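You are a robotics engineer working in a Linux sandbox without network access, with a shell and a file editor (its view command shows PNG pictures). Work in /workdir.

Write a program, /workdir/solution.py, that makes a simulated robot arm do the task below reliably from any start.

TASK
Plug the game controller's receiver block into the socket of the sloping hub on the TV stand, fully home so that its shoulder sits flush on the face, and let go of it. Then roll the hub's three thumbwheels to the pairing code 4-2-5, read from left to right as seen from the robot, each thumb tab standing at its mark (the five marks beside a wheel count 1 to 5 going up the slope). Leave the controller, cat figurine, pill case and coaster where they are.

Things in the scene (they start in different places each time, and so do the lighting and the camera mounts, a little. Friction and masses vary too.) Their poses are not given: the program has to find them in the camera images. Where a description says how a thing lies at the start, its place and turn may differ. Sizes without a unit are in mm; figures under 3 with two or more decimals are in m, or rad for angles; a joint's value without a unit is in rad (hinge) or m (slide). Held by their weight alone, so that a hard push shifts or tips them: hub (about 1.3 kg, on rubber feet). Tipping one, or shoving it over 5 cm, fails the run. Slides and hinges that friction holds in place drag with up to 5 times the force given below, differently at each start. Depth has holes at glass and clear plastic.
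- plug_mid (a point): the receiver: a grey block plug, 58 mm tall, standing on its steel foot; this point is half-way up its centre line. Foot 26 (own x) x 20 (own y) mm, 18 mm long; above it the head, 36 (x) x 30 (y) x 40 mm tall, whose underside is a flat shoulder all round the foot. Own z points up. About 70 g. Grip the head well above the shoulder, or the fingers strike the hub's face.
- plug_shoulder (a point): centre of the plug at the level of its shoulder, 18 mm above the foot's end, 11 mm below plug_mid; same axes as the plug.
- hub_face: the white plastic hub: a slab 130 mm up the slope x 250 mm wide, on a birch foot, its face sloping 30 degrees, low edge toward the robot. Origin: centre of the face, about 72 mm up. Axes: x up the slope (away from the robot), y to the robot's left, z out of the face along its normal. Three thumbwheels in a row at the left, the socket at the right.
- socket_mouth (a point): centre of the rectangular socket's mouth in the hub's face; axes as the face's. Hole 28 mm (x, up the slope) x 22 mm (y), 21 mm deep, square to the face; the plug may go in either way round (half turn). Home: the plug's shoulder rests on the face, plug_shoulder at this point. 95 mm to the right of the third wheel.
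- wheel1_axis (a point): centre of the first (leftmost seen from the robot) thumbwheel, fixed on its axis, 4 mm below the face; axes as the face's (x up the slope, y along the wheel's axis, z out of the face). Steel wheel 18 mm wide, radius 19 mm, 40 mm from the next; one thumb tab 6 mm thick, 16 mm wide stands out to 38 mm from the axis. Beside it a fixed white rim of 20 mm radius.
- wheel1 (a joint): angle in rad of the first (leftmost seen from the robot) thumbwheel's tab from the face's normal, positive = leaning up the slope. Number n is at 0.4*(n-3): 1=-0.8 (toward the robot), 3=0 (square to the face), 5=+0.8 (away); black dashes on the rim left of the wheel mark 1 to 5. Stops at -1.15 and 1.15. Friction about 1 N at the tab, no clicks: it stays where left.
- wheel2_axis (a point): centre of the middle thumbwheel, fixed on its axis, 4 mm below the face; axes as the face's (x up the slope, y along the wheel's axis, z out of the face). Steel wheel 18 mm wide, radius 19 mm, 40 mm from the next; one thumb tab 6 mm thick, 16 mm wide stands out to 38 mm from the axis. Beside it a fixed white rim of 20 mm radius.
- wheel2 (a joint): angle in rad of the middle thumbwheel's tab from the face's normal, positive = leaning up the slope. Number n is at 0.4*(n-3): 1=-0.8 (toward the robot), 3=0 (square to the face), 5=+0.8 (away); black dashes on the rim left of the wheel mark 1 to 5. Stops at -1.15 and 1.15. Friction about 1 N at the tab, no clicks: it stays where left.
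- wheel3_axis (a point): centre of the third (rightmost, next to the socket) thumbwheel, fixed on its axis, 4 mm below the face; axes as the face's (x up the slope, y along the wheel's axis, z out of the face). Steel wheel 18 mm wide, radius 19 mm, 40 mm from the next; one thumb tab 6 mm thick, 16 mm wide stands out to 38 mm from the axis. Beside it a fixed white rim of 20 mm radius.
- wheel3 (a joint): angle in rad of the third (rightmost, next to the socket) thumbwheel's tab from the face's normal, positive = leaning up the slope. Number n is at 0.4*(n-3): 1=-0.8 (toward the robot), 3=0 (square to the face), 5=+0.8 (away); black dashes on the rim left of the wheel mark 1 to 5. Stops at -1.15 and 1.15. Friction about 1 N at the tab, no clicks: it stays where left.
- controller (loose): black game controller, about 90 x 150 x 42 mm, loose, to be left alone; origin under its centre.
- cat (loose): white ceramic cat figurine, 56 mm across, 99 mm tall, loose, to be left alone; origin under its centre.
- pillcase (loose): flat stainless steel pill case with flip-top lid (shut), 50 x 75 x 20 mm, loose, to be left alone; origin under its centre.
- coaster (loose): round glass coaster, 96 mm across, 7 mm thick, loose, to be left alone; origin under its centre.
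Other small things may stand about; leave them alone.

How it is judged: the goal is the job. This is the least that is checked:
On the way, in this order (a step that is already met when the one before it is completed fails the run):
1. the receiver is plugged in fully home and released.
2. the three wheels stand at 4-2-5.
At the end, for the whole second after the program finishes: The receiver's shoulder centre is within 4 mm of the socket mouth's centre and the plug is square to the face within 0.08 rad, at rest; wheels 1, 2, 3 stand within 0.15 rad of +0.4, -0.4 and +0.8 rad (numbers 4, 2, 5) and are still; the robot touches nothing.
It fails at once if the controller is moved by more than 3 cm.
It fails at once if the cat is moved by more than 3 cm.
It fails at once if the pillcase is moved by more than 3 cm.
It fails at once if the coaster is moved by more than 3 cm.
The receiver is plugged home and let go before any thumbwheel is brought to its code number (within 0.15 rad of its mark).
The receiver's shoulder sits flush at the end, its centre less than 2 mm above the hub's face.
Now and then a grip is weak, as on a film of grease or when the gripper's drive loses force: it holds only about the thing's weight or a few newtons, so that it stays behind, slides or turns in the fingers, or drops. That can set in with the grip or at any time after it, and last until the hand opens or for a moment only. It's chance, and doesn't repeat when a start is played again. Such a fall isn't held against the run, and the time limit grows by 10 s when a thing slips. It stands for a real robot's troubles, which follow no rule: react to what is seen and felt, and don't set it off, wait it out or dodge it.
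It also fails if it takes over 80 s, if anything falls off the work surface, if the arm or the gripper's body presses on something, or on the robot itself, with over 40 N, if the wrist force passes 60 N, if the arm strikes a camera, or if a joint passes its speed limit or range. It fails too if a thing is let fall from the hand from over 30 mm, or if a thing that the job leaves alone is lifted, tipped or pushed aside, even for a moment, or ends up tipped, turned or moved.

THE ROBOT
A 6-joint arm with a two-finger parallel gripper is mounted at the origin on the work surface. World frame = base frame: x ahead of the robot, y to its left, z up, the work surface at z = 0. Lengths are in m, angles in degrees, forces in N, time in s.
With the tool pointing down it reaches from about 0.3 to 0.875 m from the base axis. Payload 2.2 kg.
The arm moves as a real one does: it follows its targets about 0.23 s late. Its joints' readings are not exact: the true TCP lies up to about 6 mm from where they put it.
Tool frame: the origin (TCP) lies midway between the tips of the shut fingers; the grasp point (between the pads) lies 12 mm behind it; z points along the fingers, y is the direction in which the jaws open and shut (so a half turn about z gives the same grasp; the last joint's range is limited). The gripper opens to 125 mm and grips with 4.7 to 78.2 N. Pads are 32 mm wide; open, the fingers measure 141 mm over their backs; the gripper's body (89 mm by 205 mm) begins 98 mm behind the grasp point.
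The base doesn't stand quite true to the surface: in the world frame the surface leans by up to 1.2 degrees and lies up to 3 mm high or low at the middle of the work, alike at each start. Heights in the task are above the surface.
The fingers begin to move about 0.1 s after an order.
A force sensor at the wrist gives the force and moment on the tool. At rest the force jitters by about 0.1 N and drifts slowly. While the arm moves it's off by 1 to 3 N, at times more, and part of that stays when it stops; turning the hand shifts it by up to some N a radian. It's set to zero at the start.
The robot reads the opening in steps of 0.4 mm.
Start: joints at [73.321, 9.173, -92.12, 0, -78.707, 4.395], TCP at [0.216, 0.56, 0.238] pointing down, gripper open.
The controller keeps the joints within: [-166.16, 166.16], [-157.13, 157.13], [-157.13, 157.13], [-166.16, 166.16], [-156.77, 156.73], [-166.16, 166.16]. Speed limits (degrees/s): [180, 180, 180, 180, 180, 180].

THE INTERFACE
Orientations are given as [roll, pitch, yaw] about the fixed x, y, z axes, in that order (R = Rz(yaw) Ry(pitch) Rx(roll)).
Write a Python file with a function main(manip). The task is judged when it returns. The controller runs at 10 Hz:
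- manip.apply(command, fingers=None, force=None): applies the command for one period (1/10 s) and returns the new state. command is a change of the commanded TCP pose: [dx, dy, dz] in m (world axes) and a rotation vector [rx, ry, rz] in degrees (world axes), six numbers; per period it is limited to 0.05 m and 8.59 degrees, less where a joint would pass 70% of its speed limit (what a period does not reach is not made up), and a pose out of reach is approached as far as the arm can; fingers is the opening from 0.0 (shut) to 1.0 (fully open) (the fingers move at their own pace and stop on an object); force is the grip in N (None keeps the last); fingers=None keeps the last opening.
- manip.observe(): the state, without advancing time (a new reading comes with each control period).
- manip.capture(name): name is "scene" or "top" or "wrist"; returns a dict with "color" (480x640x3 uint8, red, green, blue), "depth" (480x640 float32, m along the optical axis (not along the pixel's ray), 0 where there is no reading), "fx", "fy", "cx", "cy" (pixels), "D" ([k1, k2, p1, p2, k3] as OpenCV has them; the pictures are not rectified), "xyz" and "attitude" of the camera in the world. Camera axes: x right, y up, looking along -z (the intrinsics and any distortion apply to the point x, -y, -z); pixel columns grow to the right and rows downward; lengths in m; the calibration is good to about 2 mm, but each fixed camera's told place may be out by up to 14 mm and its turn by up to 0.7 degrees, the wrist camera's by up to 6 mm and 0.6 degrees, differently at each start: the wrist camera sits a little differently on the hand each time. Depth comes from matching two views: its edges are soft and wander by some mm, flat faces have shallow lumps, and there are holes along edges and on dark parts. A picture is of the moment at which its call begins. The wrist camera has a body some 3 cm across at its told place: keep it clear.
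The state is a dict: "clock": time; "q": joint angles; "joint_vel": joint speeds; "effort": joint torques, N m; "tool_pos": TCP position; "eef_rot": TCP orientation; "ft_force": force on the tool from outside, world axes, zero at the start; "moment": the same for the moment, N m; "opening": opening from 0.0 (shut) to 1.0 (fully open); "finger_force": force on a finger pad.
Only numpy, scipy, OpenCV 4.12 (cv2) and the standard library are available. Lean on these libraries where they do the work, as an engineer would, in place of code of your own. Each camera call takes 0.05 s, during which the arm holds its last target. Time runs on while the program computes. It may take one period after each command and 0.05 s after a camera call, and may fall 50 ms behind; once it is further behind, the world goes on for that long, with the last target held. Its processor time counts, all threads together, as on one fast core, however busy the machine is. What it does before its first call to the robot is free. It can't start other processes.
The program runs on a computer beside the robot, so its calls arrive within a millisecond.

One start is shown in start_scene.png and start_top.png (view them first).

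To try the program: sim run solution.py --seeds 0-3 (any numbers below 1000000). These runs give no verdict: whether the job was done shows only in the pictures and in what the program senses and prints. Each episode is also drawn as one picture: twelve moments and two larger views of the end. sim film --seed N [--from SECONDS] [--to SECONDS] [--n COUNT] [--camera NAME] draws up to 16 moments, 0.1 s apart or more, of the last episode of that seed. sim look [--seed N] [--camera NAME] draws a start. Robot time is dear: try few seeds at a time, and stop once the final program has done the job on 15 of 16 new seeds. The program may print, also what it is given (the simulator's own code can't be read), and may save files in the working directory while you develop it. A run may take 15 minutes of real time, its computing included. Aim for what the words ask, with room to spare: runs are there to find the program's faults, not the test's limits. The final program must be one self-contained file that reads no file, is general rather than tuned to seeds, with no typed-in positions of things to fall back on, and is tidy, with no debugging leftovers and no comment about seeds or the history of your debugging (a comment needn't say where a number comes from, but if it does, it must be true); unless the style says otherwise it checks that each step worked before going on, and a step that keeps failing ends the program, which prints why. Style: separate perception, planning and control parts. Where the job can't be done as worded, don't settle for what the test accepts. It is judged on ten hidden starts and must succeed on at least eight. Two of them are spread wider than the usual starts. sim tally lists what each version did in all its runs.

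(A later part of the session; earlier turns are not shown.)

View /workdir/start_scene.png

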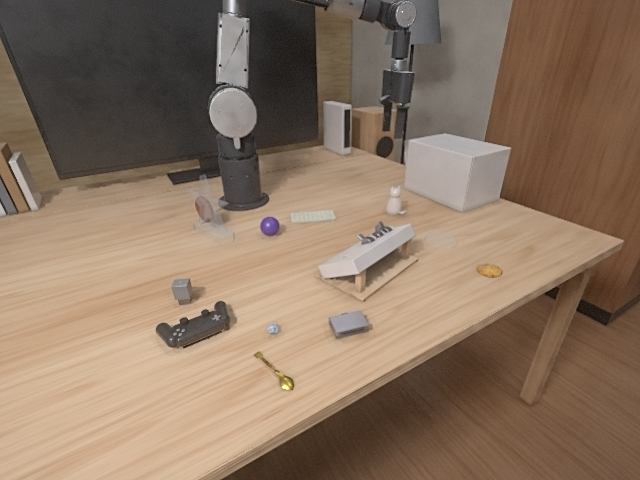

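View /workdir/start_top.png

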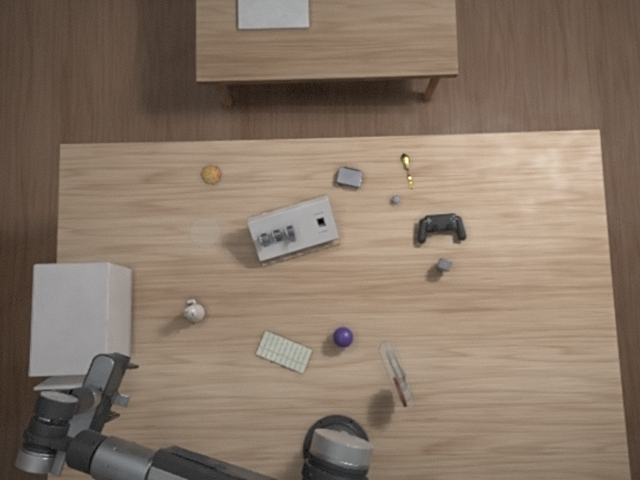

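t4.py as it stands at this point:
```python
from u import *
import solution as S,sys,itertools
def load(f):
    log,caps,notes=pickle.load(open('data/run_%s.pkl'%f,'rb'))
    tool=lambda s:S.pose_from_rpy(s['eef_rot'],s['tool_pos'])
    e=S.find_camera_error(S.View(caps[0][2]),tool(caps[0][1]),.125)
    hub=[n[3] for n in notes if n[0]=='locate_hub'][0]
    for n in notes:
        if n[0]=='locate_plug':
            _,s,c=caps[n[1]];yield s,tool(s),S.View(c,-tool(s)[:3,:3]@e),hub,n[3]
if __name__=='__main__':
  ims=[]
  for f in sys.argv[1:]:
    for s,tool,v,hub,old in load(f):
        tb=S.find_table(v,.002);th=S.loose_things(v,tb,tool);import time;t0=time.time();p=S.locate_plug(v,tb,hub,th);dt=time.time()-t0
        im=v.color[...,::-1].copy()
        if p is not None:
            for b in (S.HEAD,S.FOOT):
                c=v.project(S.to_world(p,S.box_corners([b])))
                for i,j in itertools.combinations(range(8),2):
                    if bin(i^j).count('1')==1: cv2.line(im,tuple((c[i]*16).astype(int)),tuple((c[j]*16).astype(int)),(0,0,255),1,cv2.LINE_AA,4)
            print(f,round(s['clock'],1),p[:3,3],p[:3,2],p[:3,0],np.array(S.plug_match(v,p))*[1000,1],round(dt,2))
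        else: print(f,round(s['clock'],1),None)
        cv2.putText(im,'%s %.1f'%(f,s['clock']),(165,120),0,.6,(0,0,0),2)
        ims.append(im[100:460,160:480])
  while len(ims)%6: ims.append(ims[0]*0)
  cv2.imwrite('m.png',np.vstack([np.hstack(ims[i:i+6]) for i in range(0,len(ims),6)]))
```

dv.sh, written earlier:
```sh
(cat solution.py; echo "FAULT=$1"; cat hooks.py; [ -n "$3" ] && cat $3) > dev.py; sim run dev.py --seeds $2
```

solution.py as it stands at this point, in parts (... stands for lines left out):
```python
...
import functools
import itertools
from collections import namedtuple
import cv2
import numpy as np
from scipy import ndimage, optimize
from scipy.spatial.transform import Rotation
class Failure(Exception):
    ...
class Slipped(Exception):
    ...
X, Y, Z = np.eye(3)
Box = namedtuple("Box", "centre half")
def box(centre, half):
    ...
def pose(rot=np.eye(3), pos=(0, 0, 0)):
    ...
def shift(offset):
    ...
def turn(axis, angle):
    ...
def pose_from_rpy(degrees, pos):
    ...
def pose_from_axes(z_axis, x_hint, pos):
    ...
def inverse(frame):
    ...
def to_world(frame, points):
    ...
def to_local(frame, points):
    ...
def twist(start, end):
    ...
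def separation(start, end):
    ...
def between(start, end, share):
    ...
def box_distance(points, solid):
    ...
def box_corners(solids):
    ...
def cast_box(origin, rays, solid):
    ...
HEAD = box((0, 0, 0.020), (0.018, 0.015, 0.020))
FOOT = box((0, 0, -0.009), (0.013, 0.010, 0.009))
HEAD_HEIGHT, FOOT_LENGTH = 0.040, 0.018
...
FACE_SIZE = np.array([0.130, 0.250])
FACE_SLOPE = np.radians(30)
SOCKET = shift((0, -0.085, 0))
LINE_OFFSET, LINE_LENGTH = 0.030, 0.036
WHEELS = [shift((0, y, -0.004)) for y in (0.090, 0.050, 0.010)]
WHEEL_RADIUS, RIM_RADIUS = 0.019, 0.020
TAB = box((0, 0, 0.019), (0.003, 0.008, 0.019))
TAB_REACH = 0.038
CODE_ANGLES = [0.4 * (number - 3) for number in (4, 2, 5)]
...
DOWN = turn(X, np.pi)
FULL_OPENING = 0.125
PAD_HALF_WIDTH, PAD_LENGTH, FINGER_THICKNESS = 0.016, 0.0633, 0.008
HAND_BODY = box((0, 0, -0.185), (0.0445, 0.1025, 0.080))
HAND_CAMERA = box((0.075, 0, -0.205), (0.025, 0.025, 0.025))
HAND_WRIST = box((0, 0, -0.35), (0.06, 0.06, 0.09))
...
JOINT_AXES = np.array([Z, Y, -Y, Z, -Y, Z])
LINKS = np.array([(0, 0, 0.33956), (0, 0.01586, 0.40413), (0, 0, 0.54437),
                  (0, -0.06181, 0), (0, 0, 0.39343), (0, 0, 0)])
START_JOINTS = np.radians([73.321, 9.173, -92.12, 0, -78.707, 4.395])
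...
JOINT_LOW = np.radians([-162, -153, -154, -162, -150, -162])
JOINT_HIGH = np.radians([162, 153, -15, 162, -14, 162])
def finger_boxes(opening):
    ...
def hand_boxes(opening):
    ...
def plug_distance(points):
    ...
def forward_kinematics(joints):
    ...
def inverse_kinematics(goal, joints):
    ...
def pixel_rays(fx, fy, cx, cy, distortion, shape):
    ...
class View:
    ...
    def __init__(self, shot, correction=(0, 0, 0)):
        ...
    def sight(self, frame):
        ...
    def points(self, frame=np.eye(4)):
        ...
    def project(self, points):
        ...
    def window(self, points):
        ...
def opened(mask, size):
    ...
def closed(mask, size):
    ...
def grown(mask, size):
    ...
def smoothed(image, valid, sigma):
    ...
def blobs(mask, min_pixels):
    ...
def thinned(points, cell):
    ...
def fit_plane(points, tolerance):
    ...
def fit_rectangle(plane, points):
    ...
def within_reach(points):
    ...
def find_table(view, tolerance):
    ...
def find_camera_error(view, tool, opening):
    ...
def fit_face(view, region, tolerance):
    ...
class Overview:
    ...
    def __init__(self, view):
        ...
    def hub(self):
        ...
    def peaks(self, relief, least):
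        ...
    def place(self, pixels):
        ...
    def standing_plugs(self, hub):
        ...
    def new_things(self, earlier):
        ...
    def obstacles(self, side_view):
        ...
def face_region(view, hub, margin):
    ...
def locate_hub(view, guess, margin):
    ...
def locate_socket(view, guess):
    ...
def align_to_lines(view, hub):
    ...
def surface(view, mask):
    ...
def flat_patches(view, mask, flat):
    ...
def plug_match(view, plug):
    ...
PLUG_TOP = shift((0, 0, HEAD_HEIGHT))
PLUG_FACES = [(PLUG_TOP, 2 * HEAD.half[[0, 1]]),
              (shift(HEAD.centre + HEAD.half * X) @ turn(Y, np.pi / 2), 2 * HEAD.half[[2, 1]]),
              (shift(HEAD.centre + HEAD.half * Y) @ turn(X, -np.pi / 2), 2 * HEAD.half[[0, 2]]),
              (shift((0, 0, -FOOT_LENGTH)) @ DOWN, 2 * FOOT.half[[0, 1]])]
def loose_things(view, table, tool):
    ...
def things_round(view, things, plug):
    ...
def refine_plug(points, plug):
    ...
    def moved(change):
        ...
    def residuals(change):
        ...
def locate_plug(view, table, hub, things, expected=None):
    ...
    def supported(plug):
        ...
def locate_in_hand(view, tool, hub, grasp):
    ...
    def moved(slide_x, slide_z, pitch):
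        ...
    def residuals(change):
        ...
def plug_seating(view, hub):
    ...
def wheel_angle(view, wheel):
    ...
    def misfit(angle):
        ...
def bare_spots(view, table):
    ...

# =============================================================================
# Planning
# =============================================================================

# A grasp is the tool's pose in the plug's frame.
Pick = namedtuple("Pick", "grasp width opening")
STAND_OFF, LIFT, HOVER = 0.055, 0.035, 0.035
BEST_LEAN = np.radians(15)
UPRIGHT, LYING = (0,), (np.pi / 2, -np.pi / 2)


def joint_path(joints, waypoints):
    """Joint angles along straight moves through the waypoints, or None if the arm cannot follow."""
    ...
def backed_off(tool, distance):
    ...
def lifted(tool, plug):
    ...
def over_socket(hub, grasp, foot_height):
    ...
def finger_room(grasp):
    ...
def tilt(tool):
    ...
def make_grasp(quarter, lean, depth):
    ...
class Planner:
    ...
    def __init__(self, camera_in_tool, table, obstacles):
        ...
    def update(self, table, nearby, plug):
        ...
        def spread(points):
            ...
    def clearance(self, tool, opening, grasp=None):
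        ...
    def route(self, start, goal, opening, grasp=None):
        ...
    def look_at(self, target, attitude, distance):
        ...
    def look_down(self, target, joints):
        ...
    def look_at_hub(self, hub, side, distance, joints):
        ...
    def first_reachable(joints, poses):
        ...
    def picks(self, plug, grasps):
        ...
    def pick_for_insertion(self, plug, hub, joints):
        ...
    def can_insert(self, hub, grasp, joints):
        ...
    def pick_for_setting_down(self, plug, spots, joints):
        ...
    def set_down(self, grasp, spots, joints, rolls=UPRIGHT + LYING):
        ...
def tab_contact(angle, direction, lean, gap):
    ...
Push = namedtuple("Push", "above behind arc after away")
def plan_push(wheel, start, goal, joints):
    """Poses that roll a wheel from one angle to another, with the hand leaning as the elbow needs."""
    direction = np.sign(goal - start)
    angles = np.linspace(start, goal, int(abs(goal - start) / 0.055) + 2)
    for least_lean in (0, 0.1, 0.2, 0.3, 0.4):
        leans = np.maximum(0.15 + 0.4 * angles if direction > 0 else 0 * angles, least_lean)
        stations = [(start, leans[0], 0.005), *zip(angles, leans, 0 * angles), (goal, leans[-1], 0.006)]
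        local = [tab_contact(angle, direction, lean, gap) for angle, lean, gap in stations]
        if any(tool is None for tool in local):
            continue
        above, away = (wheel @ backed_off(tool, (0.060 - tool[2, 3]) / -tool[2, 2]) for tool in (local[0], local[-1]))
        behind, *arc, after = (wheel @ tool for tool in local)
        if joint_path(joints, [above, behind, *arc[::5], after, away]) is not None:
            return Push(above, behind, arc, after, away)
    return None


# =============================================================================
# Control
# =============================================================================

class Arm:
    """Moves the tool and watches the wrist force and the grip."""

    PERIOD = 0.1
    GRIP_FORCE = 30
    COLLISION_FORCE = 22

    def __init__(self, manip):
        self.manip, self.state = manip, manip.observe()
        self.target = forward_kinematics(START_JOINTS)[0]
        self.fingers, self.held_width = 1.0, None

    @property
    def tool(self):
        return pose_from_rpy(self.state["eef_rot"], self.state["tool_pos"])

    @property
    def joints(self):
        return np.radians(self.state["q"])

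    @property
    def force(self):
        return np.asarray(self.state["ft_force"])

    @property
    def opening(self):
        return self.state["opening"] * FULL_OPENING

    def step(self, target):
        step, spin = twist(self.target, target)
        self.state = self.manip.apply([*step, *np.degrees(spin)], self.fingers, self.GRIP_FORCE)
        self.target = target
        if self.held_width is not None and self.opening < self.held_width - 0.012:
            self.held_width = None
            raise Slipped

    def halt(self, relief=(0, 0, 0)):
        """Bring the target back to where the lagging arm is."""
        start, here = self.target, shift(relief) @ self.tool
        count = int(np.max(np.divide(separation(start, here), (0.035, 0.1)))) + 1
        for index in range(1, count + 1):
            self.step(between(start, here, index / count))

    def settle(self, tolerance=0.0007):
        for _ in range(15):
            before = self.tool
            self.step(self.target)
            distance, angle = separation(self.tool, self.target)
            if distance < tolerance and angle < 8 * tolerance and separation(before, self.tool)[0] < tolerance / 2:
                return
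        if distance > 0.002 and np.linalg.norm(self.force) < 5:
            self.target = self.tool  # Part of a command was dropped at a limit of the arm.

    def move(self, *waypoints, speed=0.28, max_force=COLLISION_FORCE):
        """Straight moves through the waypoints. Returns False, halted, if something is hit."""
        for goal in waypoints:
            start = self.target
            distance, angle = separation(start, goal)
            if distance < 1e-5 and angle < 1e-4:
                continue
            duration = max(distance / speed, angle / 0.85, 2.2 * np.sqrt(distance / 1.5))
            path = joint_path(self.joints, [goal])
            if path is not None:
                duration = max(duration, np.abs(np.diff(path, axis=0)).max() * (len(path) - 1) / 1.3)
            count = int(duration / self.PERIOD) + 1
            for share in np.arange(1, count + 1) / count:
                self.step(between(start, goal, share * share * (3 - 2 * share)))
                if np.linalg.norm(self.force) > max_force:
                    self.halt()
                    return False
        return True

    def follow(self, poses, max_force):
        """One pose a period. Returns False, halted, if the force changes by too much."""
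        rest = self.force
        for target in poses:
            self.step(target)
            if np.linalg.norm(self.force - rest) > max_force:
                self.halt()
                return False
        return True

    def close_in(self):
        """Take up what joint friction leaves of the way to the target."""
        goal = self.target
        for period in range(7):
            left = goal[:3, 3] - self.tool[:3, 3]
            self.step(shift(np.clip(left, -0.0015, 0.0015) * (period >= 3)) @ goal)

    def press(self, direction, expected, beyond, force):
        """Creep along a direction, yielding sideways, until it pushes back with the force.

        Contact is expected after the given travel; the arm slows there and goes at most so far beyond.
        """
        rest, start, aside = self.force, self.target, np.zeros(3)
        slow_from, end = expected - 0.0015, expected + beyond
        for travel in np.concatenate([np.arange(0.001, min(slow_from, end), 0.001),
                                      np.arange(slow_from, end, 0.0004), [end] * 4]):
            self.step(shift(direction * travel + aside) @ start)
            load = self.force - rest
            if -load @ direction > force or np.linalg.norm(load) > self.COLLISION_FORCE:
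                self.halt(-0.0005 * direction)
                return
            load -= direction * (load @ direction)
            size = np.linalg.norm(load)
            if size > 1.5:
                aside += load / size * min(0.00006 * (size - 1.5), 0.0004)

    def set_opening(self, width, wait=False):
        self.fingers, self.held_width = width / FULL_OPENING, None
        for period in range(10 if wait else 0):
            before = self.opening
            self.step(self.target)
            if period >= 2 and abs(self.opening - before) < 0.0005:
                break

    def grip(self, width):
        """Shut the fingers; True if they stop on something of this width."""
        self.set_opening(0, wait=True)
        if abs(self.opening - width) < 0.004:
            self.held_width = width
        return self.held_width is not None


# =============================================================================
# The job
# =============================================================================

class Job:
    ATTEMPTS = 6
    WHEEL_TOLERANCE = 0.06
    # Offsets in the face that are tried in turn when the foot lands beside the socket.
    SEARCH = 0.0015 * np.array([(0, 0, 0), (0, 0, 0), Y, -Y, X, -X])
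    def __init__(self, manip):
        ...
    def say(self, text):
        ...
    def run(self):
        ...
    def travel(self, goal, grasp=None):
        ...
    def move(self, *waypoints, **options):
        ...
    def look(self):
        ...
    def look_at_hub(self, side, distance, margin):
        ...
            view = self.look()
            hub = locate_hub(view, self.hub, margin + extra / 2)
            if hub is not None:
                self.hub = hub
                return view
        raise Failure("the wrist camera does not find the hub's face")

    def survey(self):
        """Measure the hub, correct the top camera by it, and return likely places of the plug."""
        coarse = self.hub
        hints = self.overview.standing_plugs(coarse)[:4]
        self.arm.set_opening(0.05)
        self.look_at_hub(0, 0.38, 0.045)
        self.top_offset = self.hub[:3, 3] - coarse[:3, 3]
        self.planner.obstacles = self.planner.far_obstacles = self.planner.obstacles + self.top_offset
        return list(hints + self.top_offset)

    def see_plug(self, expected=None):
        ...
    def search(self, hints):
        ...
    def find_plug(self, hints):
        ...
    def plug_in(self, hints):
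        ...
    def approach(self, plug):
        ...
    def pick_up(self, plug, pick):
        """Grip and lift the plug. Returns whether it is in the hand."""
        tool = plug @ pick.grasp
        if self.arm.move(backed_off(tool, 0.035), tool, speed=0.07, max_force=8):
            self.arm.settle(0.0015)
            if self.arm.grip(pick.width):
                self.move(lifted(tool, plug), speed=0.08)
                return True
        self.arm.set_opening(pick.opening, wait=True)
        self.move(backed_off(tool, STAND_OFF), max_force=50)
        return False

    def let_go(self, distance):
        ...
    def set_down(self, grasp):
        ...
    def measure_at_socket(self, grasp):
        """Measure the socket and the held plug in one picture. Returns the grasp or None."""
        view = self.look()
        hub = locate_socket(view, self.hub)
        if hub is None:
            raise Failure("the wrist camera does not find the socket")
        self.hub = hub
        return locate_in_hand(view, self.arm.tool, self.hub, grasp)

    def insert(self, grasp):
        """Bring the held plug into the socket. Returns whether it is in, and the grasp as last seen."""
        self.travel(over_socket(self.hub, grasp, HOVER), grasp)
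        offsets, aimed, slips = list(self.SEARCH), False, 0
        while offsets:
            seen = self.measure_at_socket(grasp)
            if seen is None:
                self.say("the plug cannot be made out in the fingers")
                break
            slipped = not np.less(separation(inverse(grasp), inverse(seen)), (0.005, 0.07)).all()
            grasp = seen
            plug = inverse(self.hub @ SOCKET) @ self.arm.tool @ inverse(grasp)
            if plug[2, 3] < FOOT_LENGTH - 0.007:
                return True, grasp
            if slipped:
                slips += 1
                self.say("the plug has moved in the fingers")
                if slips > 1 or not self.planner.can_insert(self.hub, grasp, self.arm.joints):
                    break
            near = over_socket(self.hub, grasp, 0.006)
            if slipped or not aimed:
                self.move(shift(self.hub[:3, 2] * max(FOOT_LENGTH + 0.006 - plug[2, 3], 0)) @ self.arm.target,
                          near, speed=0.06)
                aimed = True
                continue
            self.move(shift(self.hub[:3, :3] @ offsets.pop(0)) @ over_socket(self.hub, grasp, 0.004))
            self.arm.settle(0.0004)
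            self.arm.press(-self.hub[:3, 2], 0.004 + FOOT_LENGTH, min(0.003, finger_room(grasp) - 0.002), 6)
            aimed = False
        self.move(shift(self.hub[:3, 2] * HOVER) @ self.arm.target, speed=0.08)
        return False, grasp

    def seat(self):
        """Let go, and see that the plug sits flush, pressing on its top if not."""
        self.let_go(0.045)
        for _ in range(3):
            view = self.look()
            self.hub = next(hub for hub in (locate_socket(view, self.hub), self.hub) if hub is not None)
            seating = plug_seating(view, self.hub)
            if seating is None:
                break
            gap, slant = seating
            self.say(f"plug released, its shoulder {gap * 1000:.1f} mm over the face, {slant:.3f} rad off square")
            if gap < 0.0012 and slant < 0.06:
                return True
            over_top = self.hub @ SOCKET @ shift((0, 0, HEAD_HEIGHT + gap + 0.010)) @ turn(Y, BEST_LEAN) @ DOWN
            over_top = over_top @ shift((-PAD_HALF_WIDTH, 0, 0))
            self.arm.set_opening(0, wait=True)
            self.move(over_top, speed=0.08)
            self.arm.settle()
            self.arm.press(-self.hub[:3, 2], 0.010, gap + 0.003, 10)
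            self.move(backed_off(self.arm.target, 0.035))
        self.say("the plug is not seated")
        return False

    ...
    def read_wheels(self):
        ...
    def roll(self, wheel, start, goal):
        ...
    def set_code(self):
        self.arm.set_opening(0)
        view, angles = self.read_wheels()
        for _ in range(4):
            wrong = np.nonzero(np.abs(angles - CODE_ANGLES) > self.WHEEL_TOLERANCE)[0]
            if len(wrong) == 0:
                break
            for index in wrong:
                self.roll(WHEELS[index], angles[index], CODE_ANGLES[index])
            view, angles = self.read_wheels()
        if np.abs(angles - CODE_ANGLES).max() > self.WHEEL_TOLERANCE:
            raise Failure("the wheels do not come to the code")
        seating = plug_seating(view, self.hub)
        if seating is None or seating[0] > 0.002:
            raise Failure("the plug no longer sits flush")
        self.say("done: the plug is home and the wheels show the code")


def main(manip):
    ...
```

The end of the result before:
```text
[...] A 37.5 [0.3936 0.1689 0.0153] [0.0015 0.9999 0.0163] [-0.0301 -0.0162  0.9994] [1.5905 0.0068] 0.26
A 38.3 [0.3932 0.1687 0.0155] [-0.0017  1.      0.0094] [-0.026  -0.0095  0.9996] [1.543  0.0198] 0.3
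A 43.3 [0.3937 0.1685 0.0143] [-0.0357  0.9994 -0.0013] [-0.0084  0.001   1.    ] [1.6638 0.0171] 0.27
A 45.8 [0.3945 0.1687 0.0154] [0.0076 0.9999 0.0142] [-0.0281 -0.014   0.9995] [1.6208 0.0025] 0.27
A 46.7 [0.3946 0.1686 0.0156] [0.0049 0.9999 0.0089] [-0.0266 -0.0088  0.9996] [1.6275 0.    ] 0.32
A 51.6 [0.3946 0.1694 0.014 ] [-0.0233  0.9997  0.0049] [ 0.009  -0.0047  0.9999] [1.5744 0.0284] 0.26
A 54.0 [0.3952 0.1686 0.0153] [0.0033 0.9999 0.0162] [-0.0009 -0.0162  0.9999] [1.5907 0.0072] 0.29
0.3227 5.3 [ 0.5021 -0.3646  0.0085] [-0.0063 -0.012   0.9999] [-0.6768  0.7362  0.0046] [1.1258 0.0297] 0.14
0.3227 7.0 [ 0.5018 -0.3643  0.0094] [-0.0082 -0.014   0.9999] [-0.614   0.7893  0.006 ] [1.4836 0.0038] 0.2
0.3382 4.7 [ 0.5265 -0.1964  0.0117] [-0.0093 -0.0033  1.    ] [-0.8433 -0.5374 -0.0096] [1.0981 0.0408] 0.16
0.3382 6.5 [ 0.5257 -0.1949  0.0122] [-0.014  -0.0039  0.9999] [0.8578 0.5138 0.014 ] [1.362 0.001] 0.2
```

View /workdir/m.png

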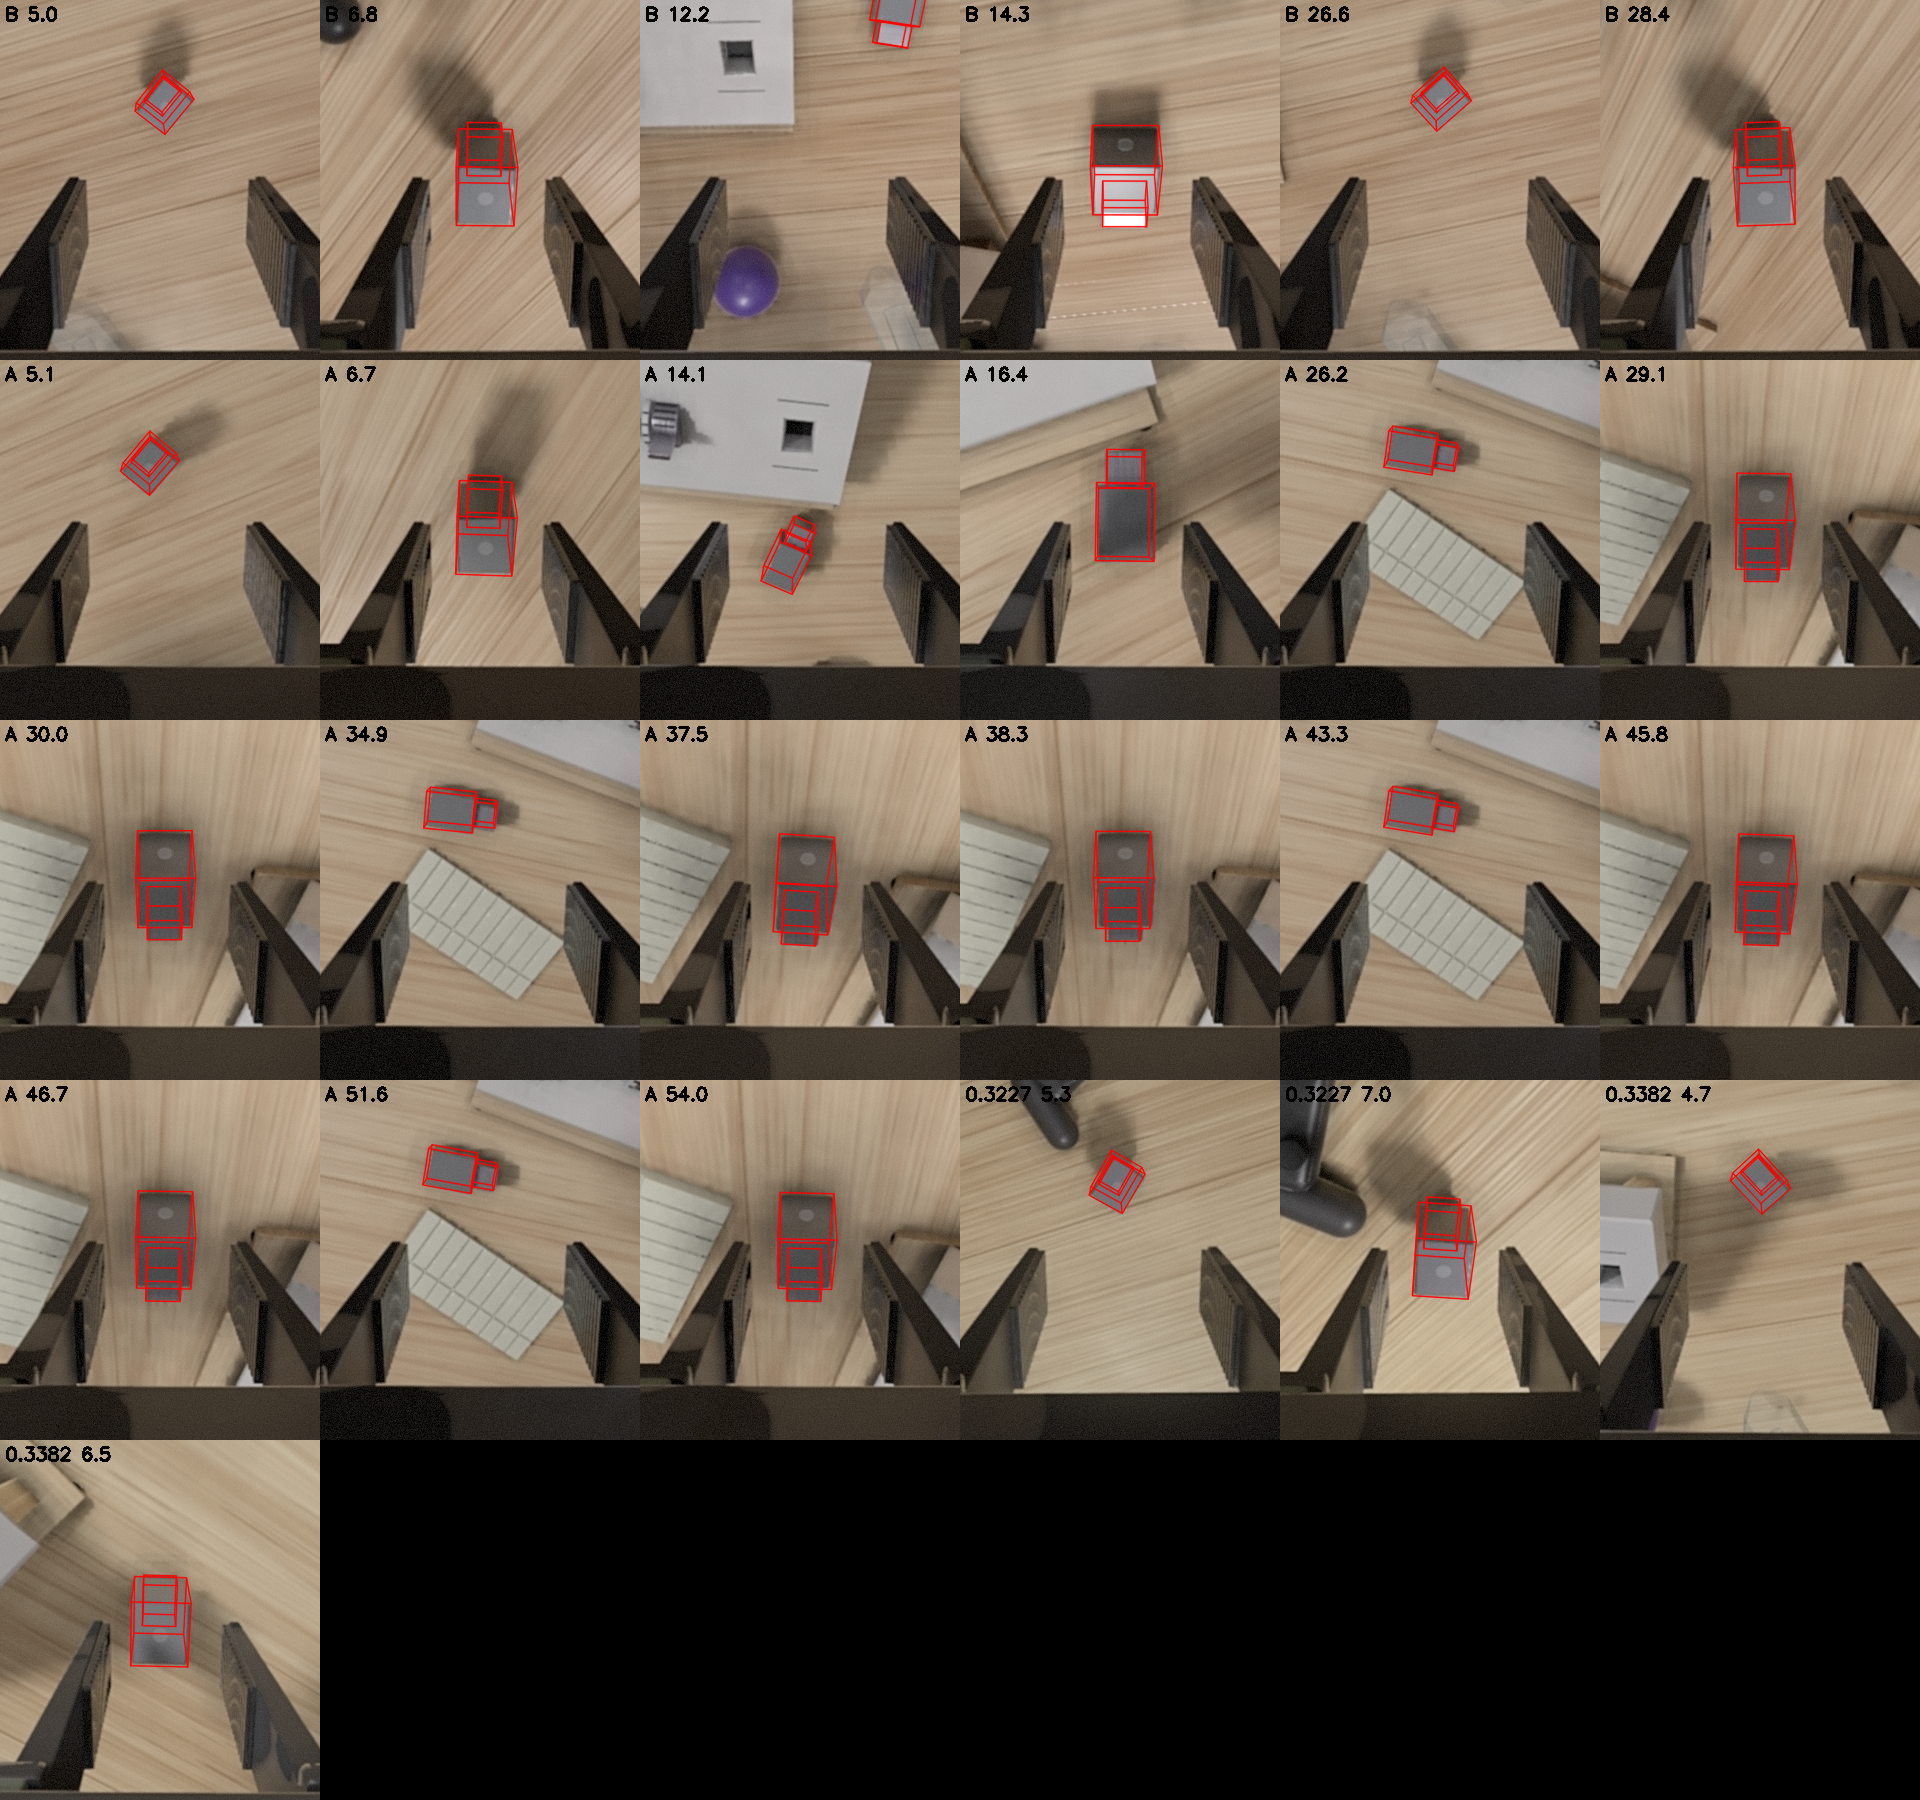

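```bash
cd /workdir; cat > t7.py <<'E'
from t4 import *
import sys
for f in sys.argv[1:]:
    for s,tool,v,hub,old in load(f):
        tb=S.find_table(v,.002);th=S.loose_things(v,tb,tool);p=S.locate_plug(v,tb,hub,th)
        if p is None: print(f,None);continue
        if p[2,2]<.9: continue
        so,fl=S.surface(v,th);pts=v.points()[so].astype(float)
        a=S.plug_match(v,S.refine_plug(pts,p));b=S.plug_match(v,S.refine_plug(pts,p@S.turn(S.Z,np.pi/2)))
        print(f,round(s['clock'],1),np.array(a)*[1e3,1],np.array(b)*[1e3,1],[sz*1000 for q,sz in S.flat_patches(v,th,fl) if np.linalg.norm(q[:3,3]-(p@S.PLUG_TOP)[:3,3])<.008])
    log,caps,notes=pickle.load(open('data/run_%s.pkl'%f,'rb'))
    for n,s,c in caps[3:]:
        if n!='wrist':continue
        tool=S.pose_from_rpy(s['eef_rot'],s['tool_pos']);v=S.View(c)
        if s['finger_force']>5 or s['opening']<.45:
            tb=S.find_table(v,.002);p=S.locate_plug(v,tb,hub,S.loose_things(v,tb,tool))
            if p is not None: print('      other',round(s['clock'],1),(S.to_local(hub@S.SOCKET,p[:3,3])*1000).round())
E
OPENBLAS_NUM_THREADS=1 python3 t7.py B A 0.3227 0.3382 0.3476 0.3200 0.3503
```

```text
B 5.0 [1.1611 0.025 ] [0.6407 0.1639] [array([27.7272, 34.1872])]
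B 6.8 [1.5128 0.0035] [1.1047 0.1125] [array([28.1425, 36.0159])]
B 26.6 [1.1588 0.027 ] [0.6678 0.1536] [array([27.628 , 33.6562])]
B 28.4 [1.5067 0.0009] [1.1128 0.1125] [array([28.7859, 35.3112])]
      other 6.8 [ -49. -254.  -27.]
      other 14.3 [  -5. -126.  -55.]
      other 28.4 [ -34. -191.  -36.]
      other 39.7 [-0.  0.  6.]
      other 41.1 [ 0. -1.  6.]
      other 60.1 [ 1. -0.  6.]
A 5.1 [1.1939 0.0169] [0.6925 0.1489] [array([27.2647, 32.8165])]
A 6.7 [1.4758 0.0065] [1.1166 0.1074] [array([27.781 , 35.7309])]
      other 2.9 [-85. 374.  15.]
      other 6.7 [-155. -300.   24.]
      other 16.4 [-110.  -11.    1.]
      other 29.1 [-131.  189.   13.]
      other 30.0 [-130.  189.   12.]
      other 37.5 [-132.  189.   13.]
      other 38.3 [-132.  189.   14.]
      other 45.8 [-131.  189.   13.]
      other 46.7 [-131.  189.   13.]
      other 54.0 [-130.  189.   13.]
0.3227 5.3 [1.1873 0.0175] [0.7186 0.1429] [array([27.2286, 34.2447])]
0.3227 7.0 [1.475  0.0038] [1.0885 0.1123] [array([27.9137, 35.6645])]
      other 7.0 [  -0. -373.  -68.]
      other 18.3 [-2.  1. -2.]
      other 19.8 [-1. -0. -3.]
      other 35.9 [-1. -0. -3.]
0.3382 4.7 [1.0526 0.056 ] [0.6488 0.163 ] [array([27.6979, 33.5181])]
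0.3382 6.5 [1.3667 0.001 ] [1.0374 0.0992] [array([28.0132, 35.0964])]
      other 6.5 [  38. -116.  -85.]
      other 17.6 [-6.  1.  0.]
      other 19.0 [-7. -1.  3.]
      other 37.7 [-6. -1.  3.]
0.3476 5.2 [1.1163 0.0307] [0.5431 0.1827] [array([28.1812, 32.4062])]
0.3476 7.5 [1.4907 0.0063] [1.0742 0.1166] [array([27.2938, 36.1152])]
      other 7.5 [ -19. -234.  -46.]
      other 18.2 [-4.  0.  5.]
      other 19.6 [-4. -1.  4.]
      other 35.7 [-4. -1.  4.]
0.3200 5.5 [1.1362 0.0299] [0.7313 0.129 ] [array([28.4677, 32.712 ])]
0.3200 7.7 [1.5125 0.0027] [1.2003 0.0919] [array([28.1781, 36.0091])]
      other 7.7 [-316. -327.  120.]
      other 19.9 [-4.  6.  3.]
      other 21.4 [-3.  4.  3.]
      other 37.8 [-3.  4.  3.]
0.3503 5.3 [1.1245 0.0203] [0.7499 0.1268] [array([27.2384, 35.4123])]
0.3503 7.1 [1.4825 0.0045] [1.1434 0.1051] [array([27.8031, 35.7771])]
      other 7.1 [  21. -354.  -69.]
      other 18.1 [-0.  2.  4.]
      other 19.6 [ 0. -0.  4.]
      other 37.1 [0. 0. 4.]
```

```bash
cd /workdir; python3 - <<'E'
s=open('solution.py').read()
s=s.replace("STAND_OFF, LIFT, HOVER = 0.055, 0.035, 0.035","STAND_OFF, LIFT, HOVER = 0.055, 0.045, 0.035")
s=s.replace('''                self.move(lifted(tool, plug), speed=0.08)
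''','''                self.move(lifted(tool, plug), speed=0.08)
                self.arm.settle(0.005)
''')
s=s.replace("SEARCH = 0.0015 * np.array([(0, 0, 0), (0, 0, 0), Y, -Y, X, -X])","SEARCH = 0.0018 * np.array([(0, 0, 0), Y, -Y, X, -X])")
a=s.index('    def insert(self');b=s.index('    def seat(self')
s=s[:a]+'''    def insert(self, grasp):
        """Bring the held plug into the socket. Returns whether it is in, and the grasp as last seen."""
        self.travel(over_socket(self.hub, grasp, HOVER), grasp)
        misses, slips, aimed = 0, 0, False
        while True:
            seen = self.measure_at_socket(grasp)
            if seen is None:
                self.say("the plug cannot be made out in the fingers")
                break
            slipped = not np.less(separation(inverse(grasp), inverse(seen)), (0.005, 0.07)).all()
            grasp = seen
            foot_height = (inverse(self.hub @ SOCKET) @ self.arm.tool @ inverse(grasp))[2, 3] - FOOT_LENGTH
            if foot_height < -0.007:
                return True, grasp
            if slipped:
                self.say("the plug has moved in the fingers")
                misses, slips = 0, slips + 1
                if slips > 1 or not self.planner.can_insert(self.hub, grasp, self.arm.joints):
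                    break
            if misses == len(self.SEARCH):
                self.say("the plug does not go in")
                break
            if slipped or not aimed:
                clear = shift(self.hub[:3, 2] * max(0.006 - foot_height, 0)) @ self.arm.target
                self.move(clear, over_socket(self.hub, grasp, 0.006), speed=0.06)
                aimed = True
                continue
            self.move(shift(self.hub[:3, :3] @ self.SEARCH[misses]) @ over_socket(self.hub, grasp, 0.004))
            self.arm.settle(0.0004)
            self.arm.press(-self.hub[:3, 2], 0.004 + FOOT_LENGTH, min(0.003, finger_room(grasp) - 0.002), 6)
            misses, aimed = misses + 1, False
        self.move(shift(self.hub[:3, 2] * HOVER) @ self.arm.target, speed=0.08)
        return False, grasp

'''+s[b:]
s=s.replace('''            self.hub = next(hub for hub in (locate_socket(view, self.hub), self.hub) if hub is not None)
''','''            self.refine_hub(view)
''')
s=s.replace('''        hub = locate_socket(view, self.hub)
        if hub is None:
            raise Failure("the wrist camera does not find the socket")
        self.hub = hub
''','''        self.refine_hub(view)
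''')
s=s.replace('''    def survey(self):''','''    def refine_hub(self, view):
        hub = locate_socket(view, self.hub)
        if hub is None:
            raise Failure("the wrist camera does not find the socket")
        self.hub = hub

    def survey(self):''')
a=s.index('        for _ in range(4):\n            wrong');b=s.index('        if np.abs(angles - CODE_ANGLES).max()')
s=s[:a]+'''        aims, directions = np.array(CODE_ANGLES), np.zeros(3)
        for _ in range(4):
            errors = CODE_ANGLES - angles
            wrong = np.nonzero(np.abs(errors) > self.WHEEL_TOLERANCE)[0]
            if len(wrong) == 0:
                break
            for index in wrong:
                # A push that fell a little short is aimed that much farther the next time.
                fell_short = 0 < errors[index] * directions[index] < 0.2
                aims[index] = aims[index] + errors[index] if fell_short else CODE_ANGLES[index]
                directions[index] = np.sign(errors[index])
                self.roll(WHEELS[index], angles[index], aims[index])
            view, angles = self.read_wheels()
'''+s[b:]
s=s.replace("WHEEL_TOLERANCE = 0.06","WHEEL_TOLERANCE = 0.07")
open('solution.py','w').write(s)
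E
cat > f1.py <<'E'
_ls=locate_socket
locate_socket=lambda v,g:_ls(v,g)@shift((0,0.0026,0))
_ps=plug_seating;_n=[0]
def plug_seating(v,h):
    r=_ps(v,h);_n[0]+=1
    return (r[0]+.003*(_n[0]==1),r[1])
_pp=plan_push
plan_push=lambda w,s,g,q:_pp(w,s,g+(-.07 if abs(g-.45)<.15 else .12 if g==.8 and s<.7 else 0),q)
STOP=95
E
bash dv.sh "('drop',7,5)" 7-7 f1.py
```

```text
seed 7: ran (68.53 s, 0.62 s of it while the program computed)
  peaks (forces smoothed over 0.04 s; joint_speed as a share of its limit): {'wrist_N': 15.64, 'joint_speed': 0.39}
  printed:
           locate_hub ([598.9, 35.5, 69.8], [0.3, -30.4, -9.6])
           locate_plug ([387.1, -381.1, 8.1], [-0.0, 0.6, -102.0])
           locate_plug ([387.6, -378.8, 8.2], [0.2, 1.2, -101.3])
       INJECT drop at 10.125 [ 0.387 -0.378  0.045]
     10.9 s  the plug slipped out of the fingers
           locate_plug ([384.1, -380.4, 7.9], [0.0, 0.6, -100.6])
           locate_plug ([388.2, -379.0, 8.1], [0.2, 1.2, -101.7])
           locate_in_hand ('t=20.6', ([5.4, -0.0, 15.6], [180.0, 15.0, 0.0]), 'in socket', ([0.7, -4.3, 53.5], [-0.2, -0.1, -0.1]))
           locate_in_hand ('t=21.7', ([5.4, -0.0, 15.5], [180.0, 14.9, 0.0]), 'in socket', ([0.0, 0.0, 24.3], [0.0, -0.0, 0.0]))
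           locate_in_hand ('t=23.2', ([5.4, -0.0, 15.4], [180.0, 14.9, 0.0]), 'in socket', ([0.0, 0.2, 17.8], [-0.0, 0.1, 0.0]))
           locate_in_hand ('t=24.0', ([5.3, -0.0, 15.6], [180.0, 15.0, 0.0]), 'in socket', ([0.3, -0.6, 23.6], [-0.0, -0.1, -0.0]))
           locate_in_hand ('t=25.7', ([5.3, -0.0, 15.5], [180.0, 15.0, 0.0]), 'in socket', ([-0.0, 2.1, 17.8], [-0.0, 0.2, 0.1]))
           locate_in_hand ('t=26.6', ([5.3, -0.0, 15.5], [180.0, 15.0, 0.0]), 'in socket', ([0.2, 0.3, 23.9], [0.0, -0.1, 0.0]))
           locate_in_hand ('t=30.4', ([5.4, -0.0, 15.5], [180.0, 15.2, 0.0]), 'in socket', ([-0.1, -1.9, -0.1], [-0.0, -0.1, 0.0]))
     32.0 s  plug released, its shoulder 3.0 mm over the face, 0.005 rad off square
     37.0 s  plug released, its shoulder 0.0 mm over the face, 0.010 rad off square
           locate_hub ([599.6, 36.0, 70.1], [0.4, -30.4, -9.6])
     38.5 s  wheels at -0.25, +0.49, -0.51 rad
           locate_hub ([599.7, 36.0, 70.2], [0.4, -30.4, -9.8])
     56.9 s  wheels at +0.28, -0.47, +0.95 rad
           locate_hub ([599.5, 36.0, 70.0], [0.4, -30.3, -9.6])
     67.1 s  wheels at +0.41, -0.44, +0.85 rad
     67.1 s  done: the plug is home and the wheels show the code
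    data/run_0.3150.pkl
seed 7 drawn, picture: /workdir/pics/film_21_7.png
1 run
```

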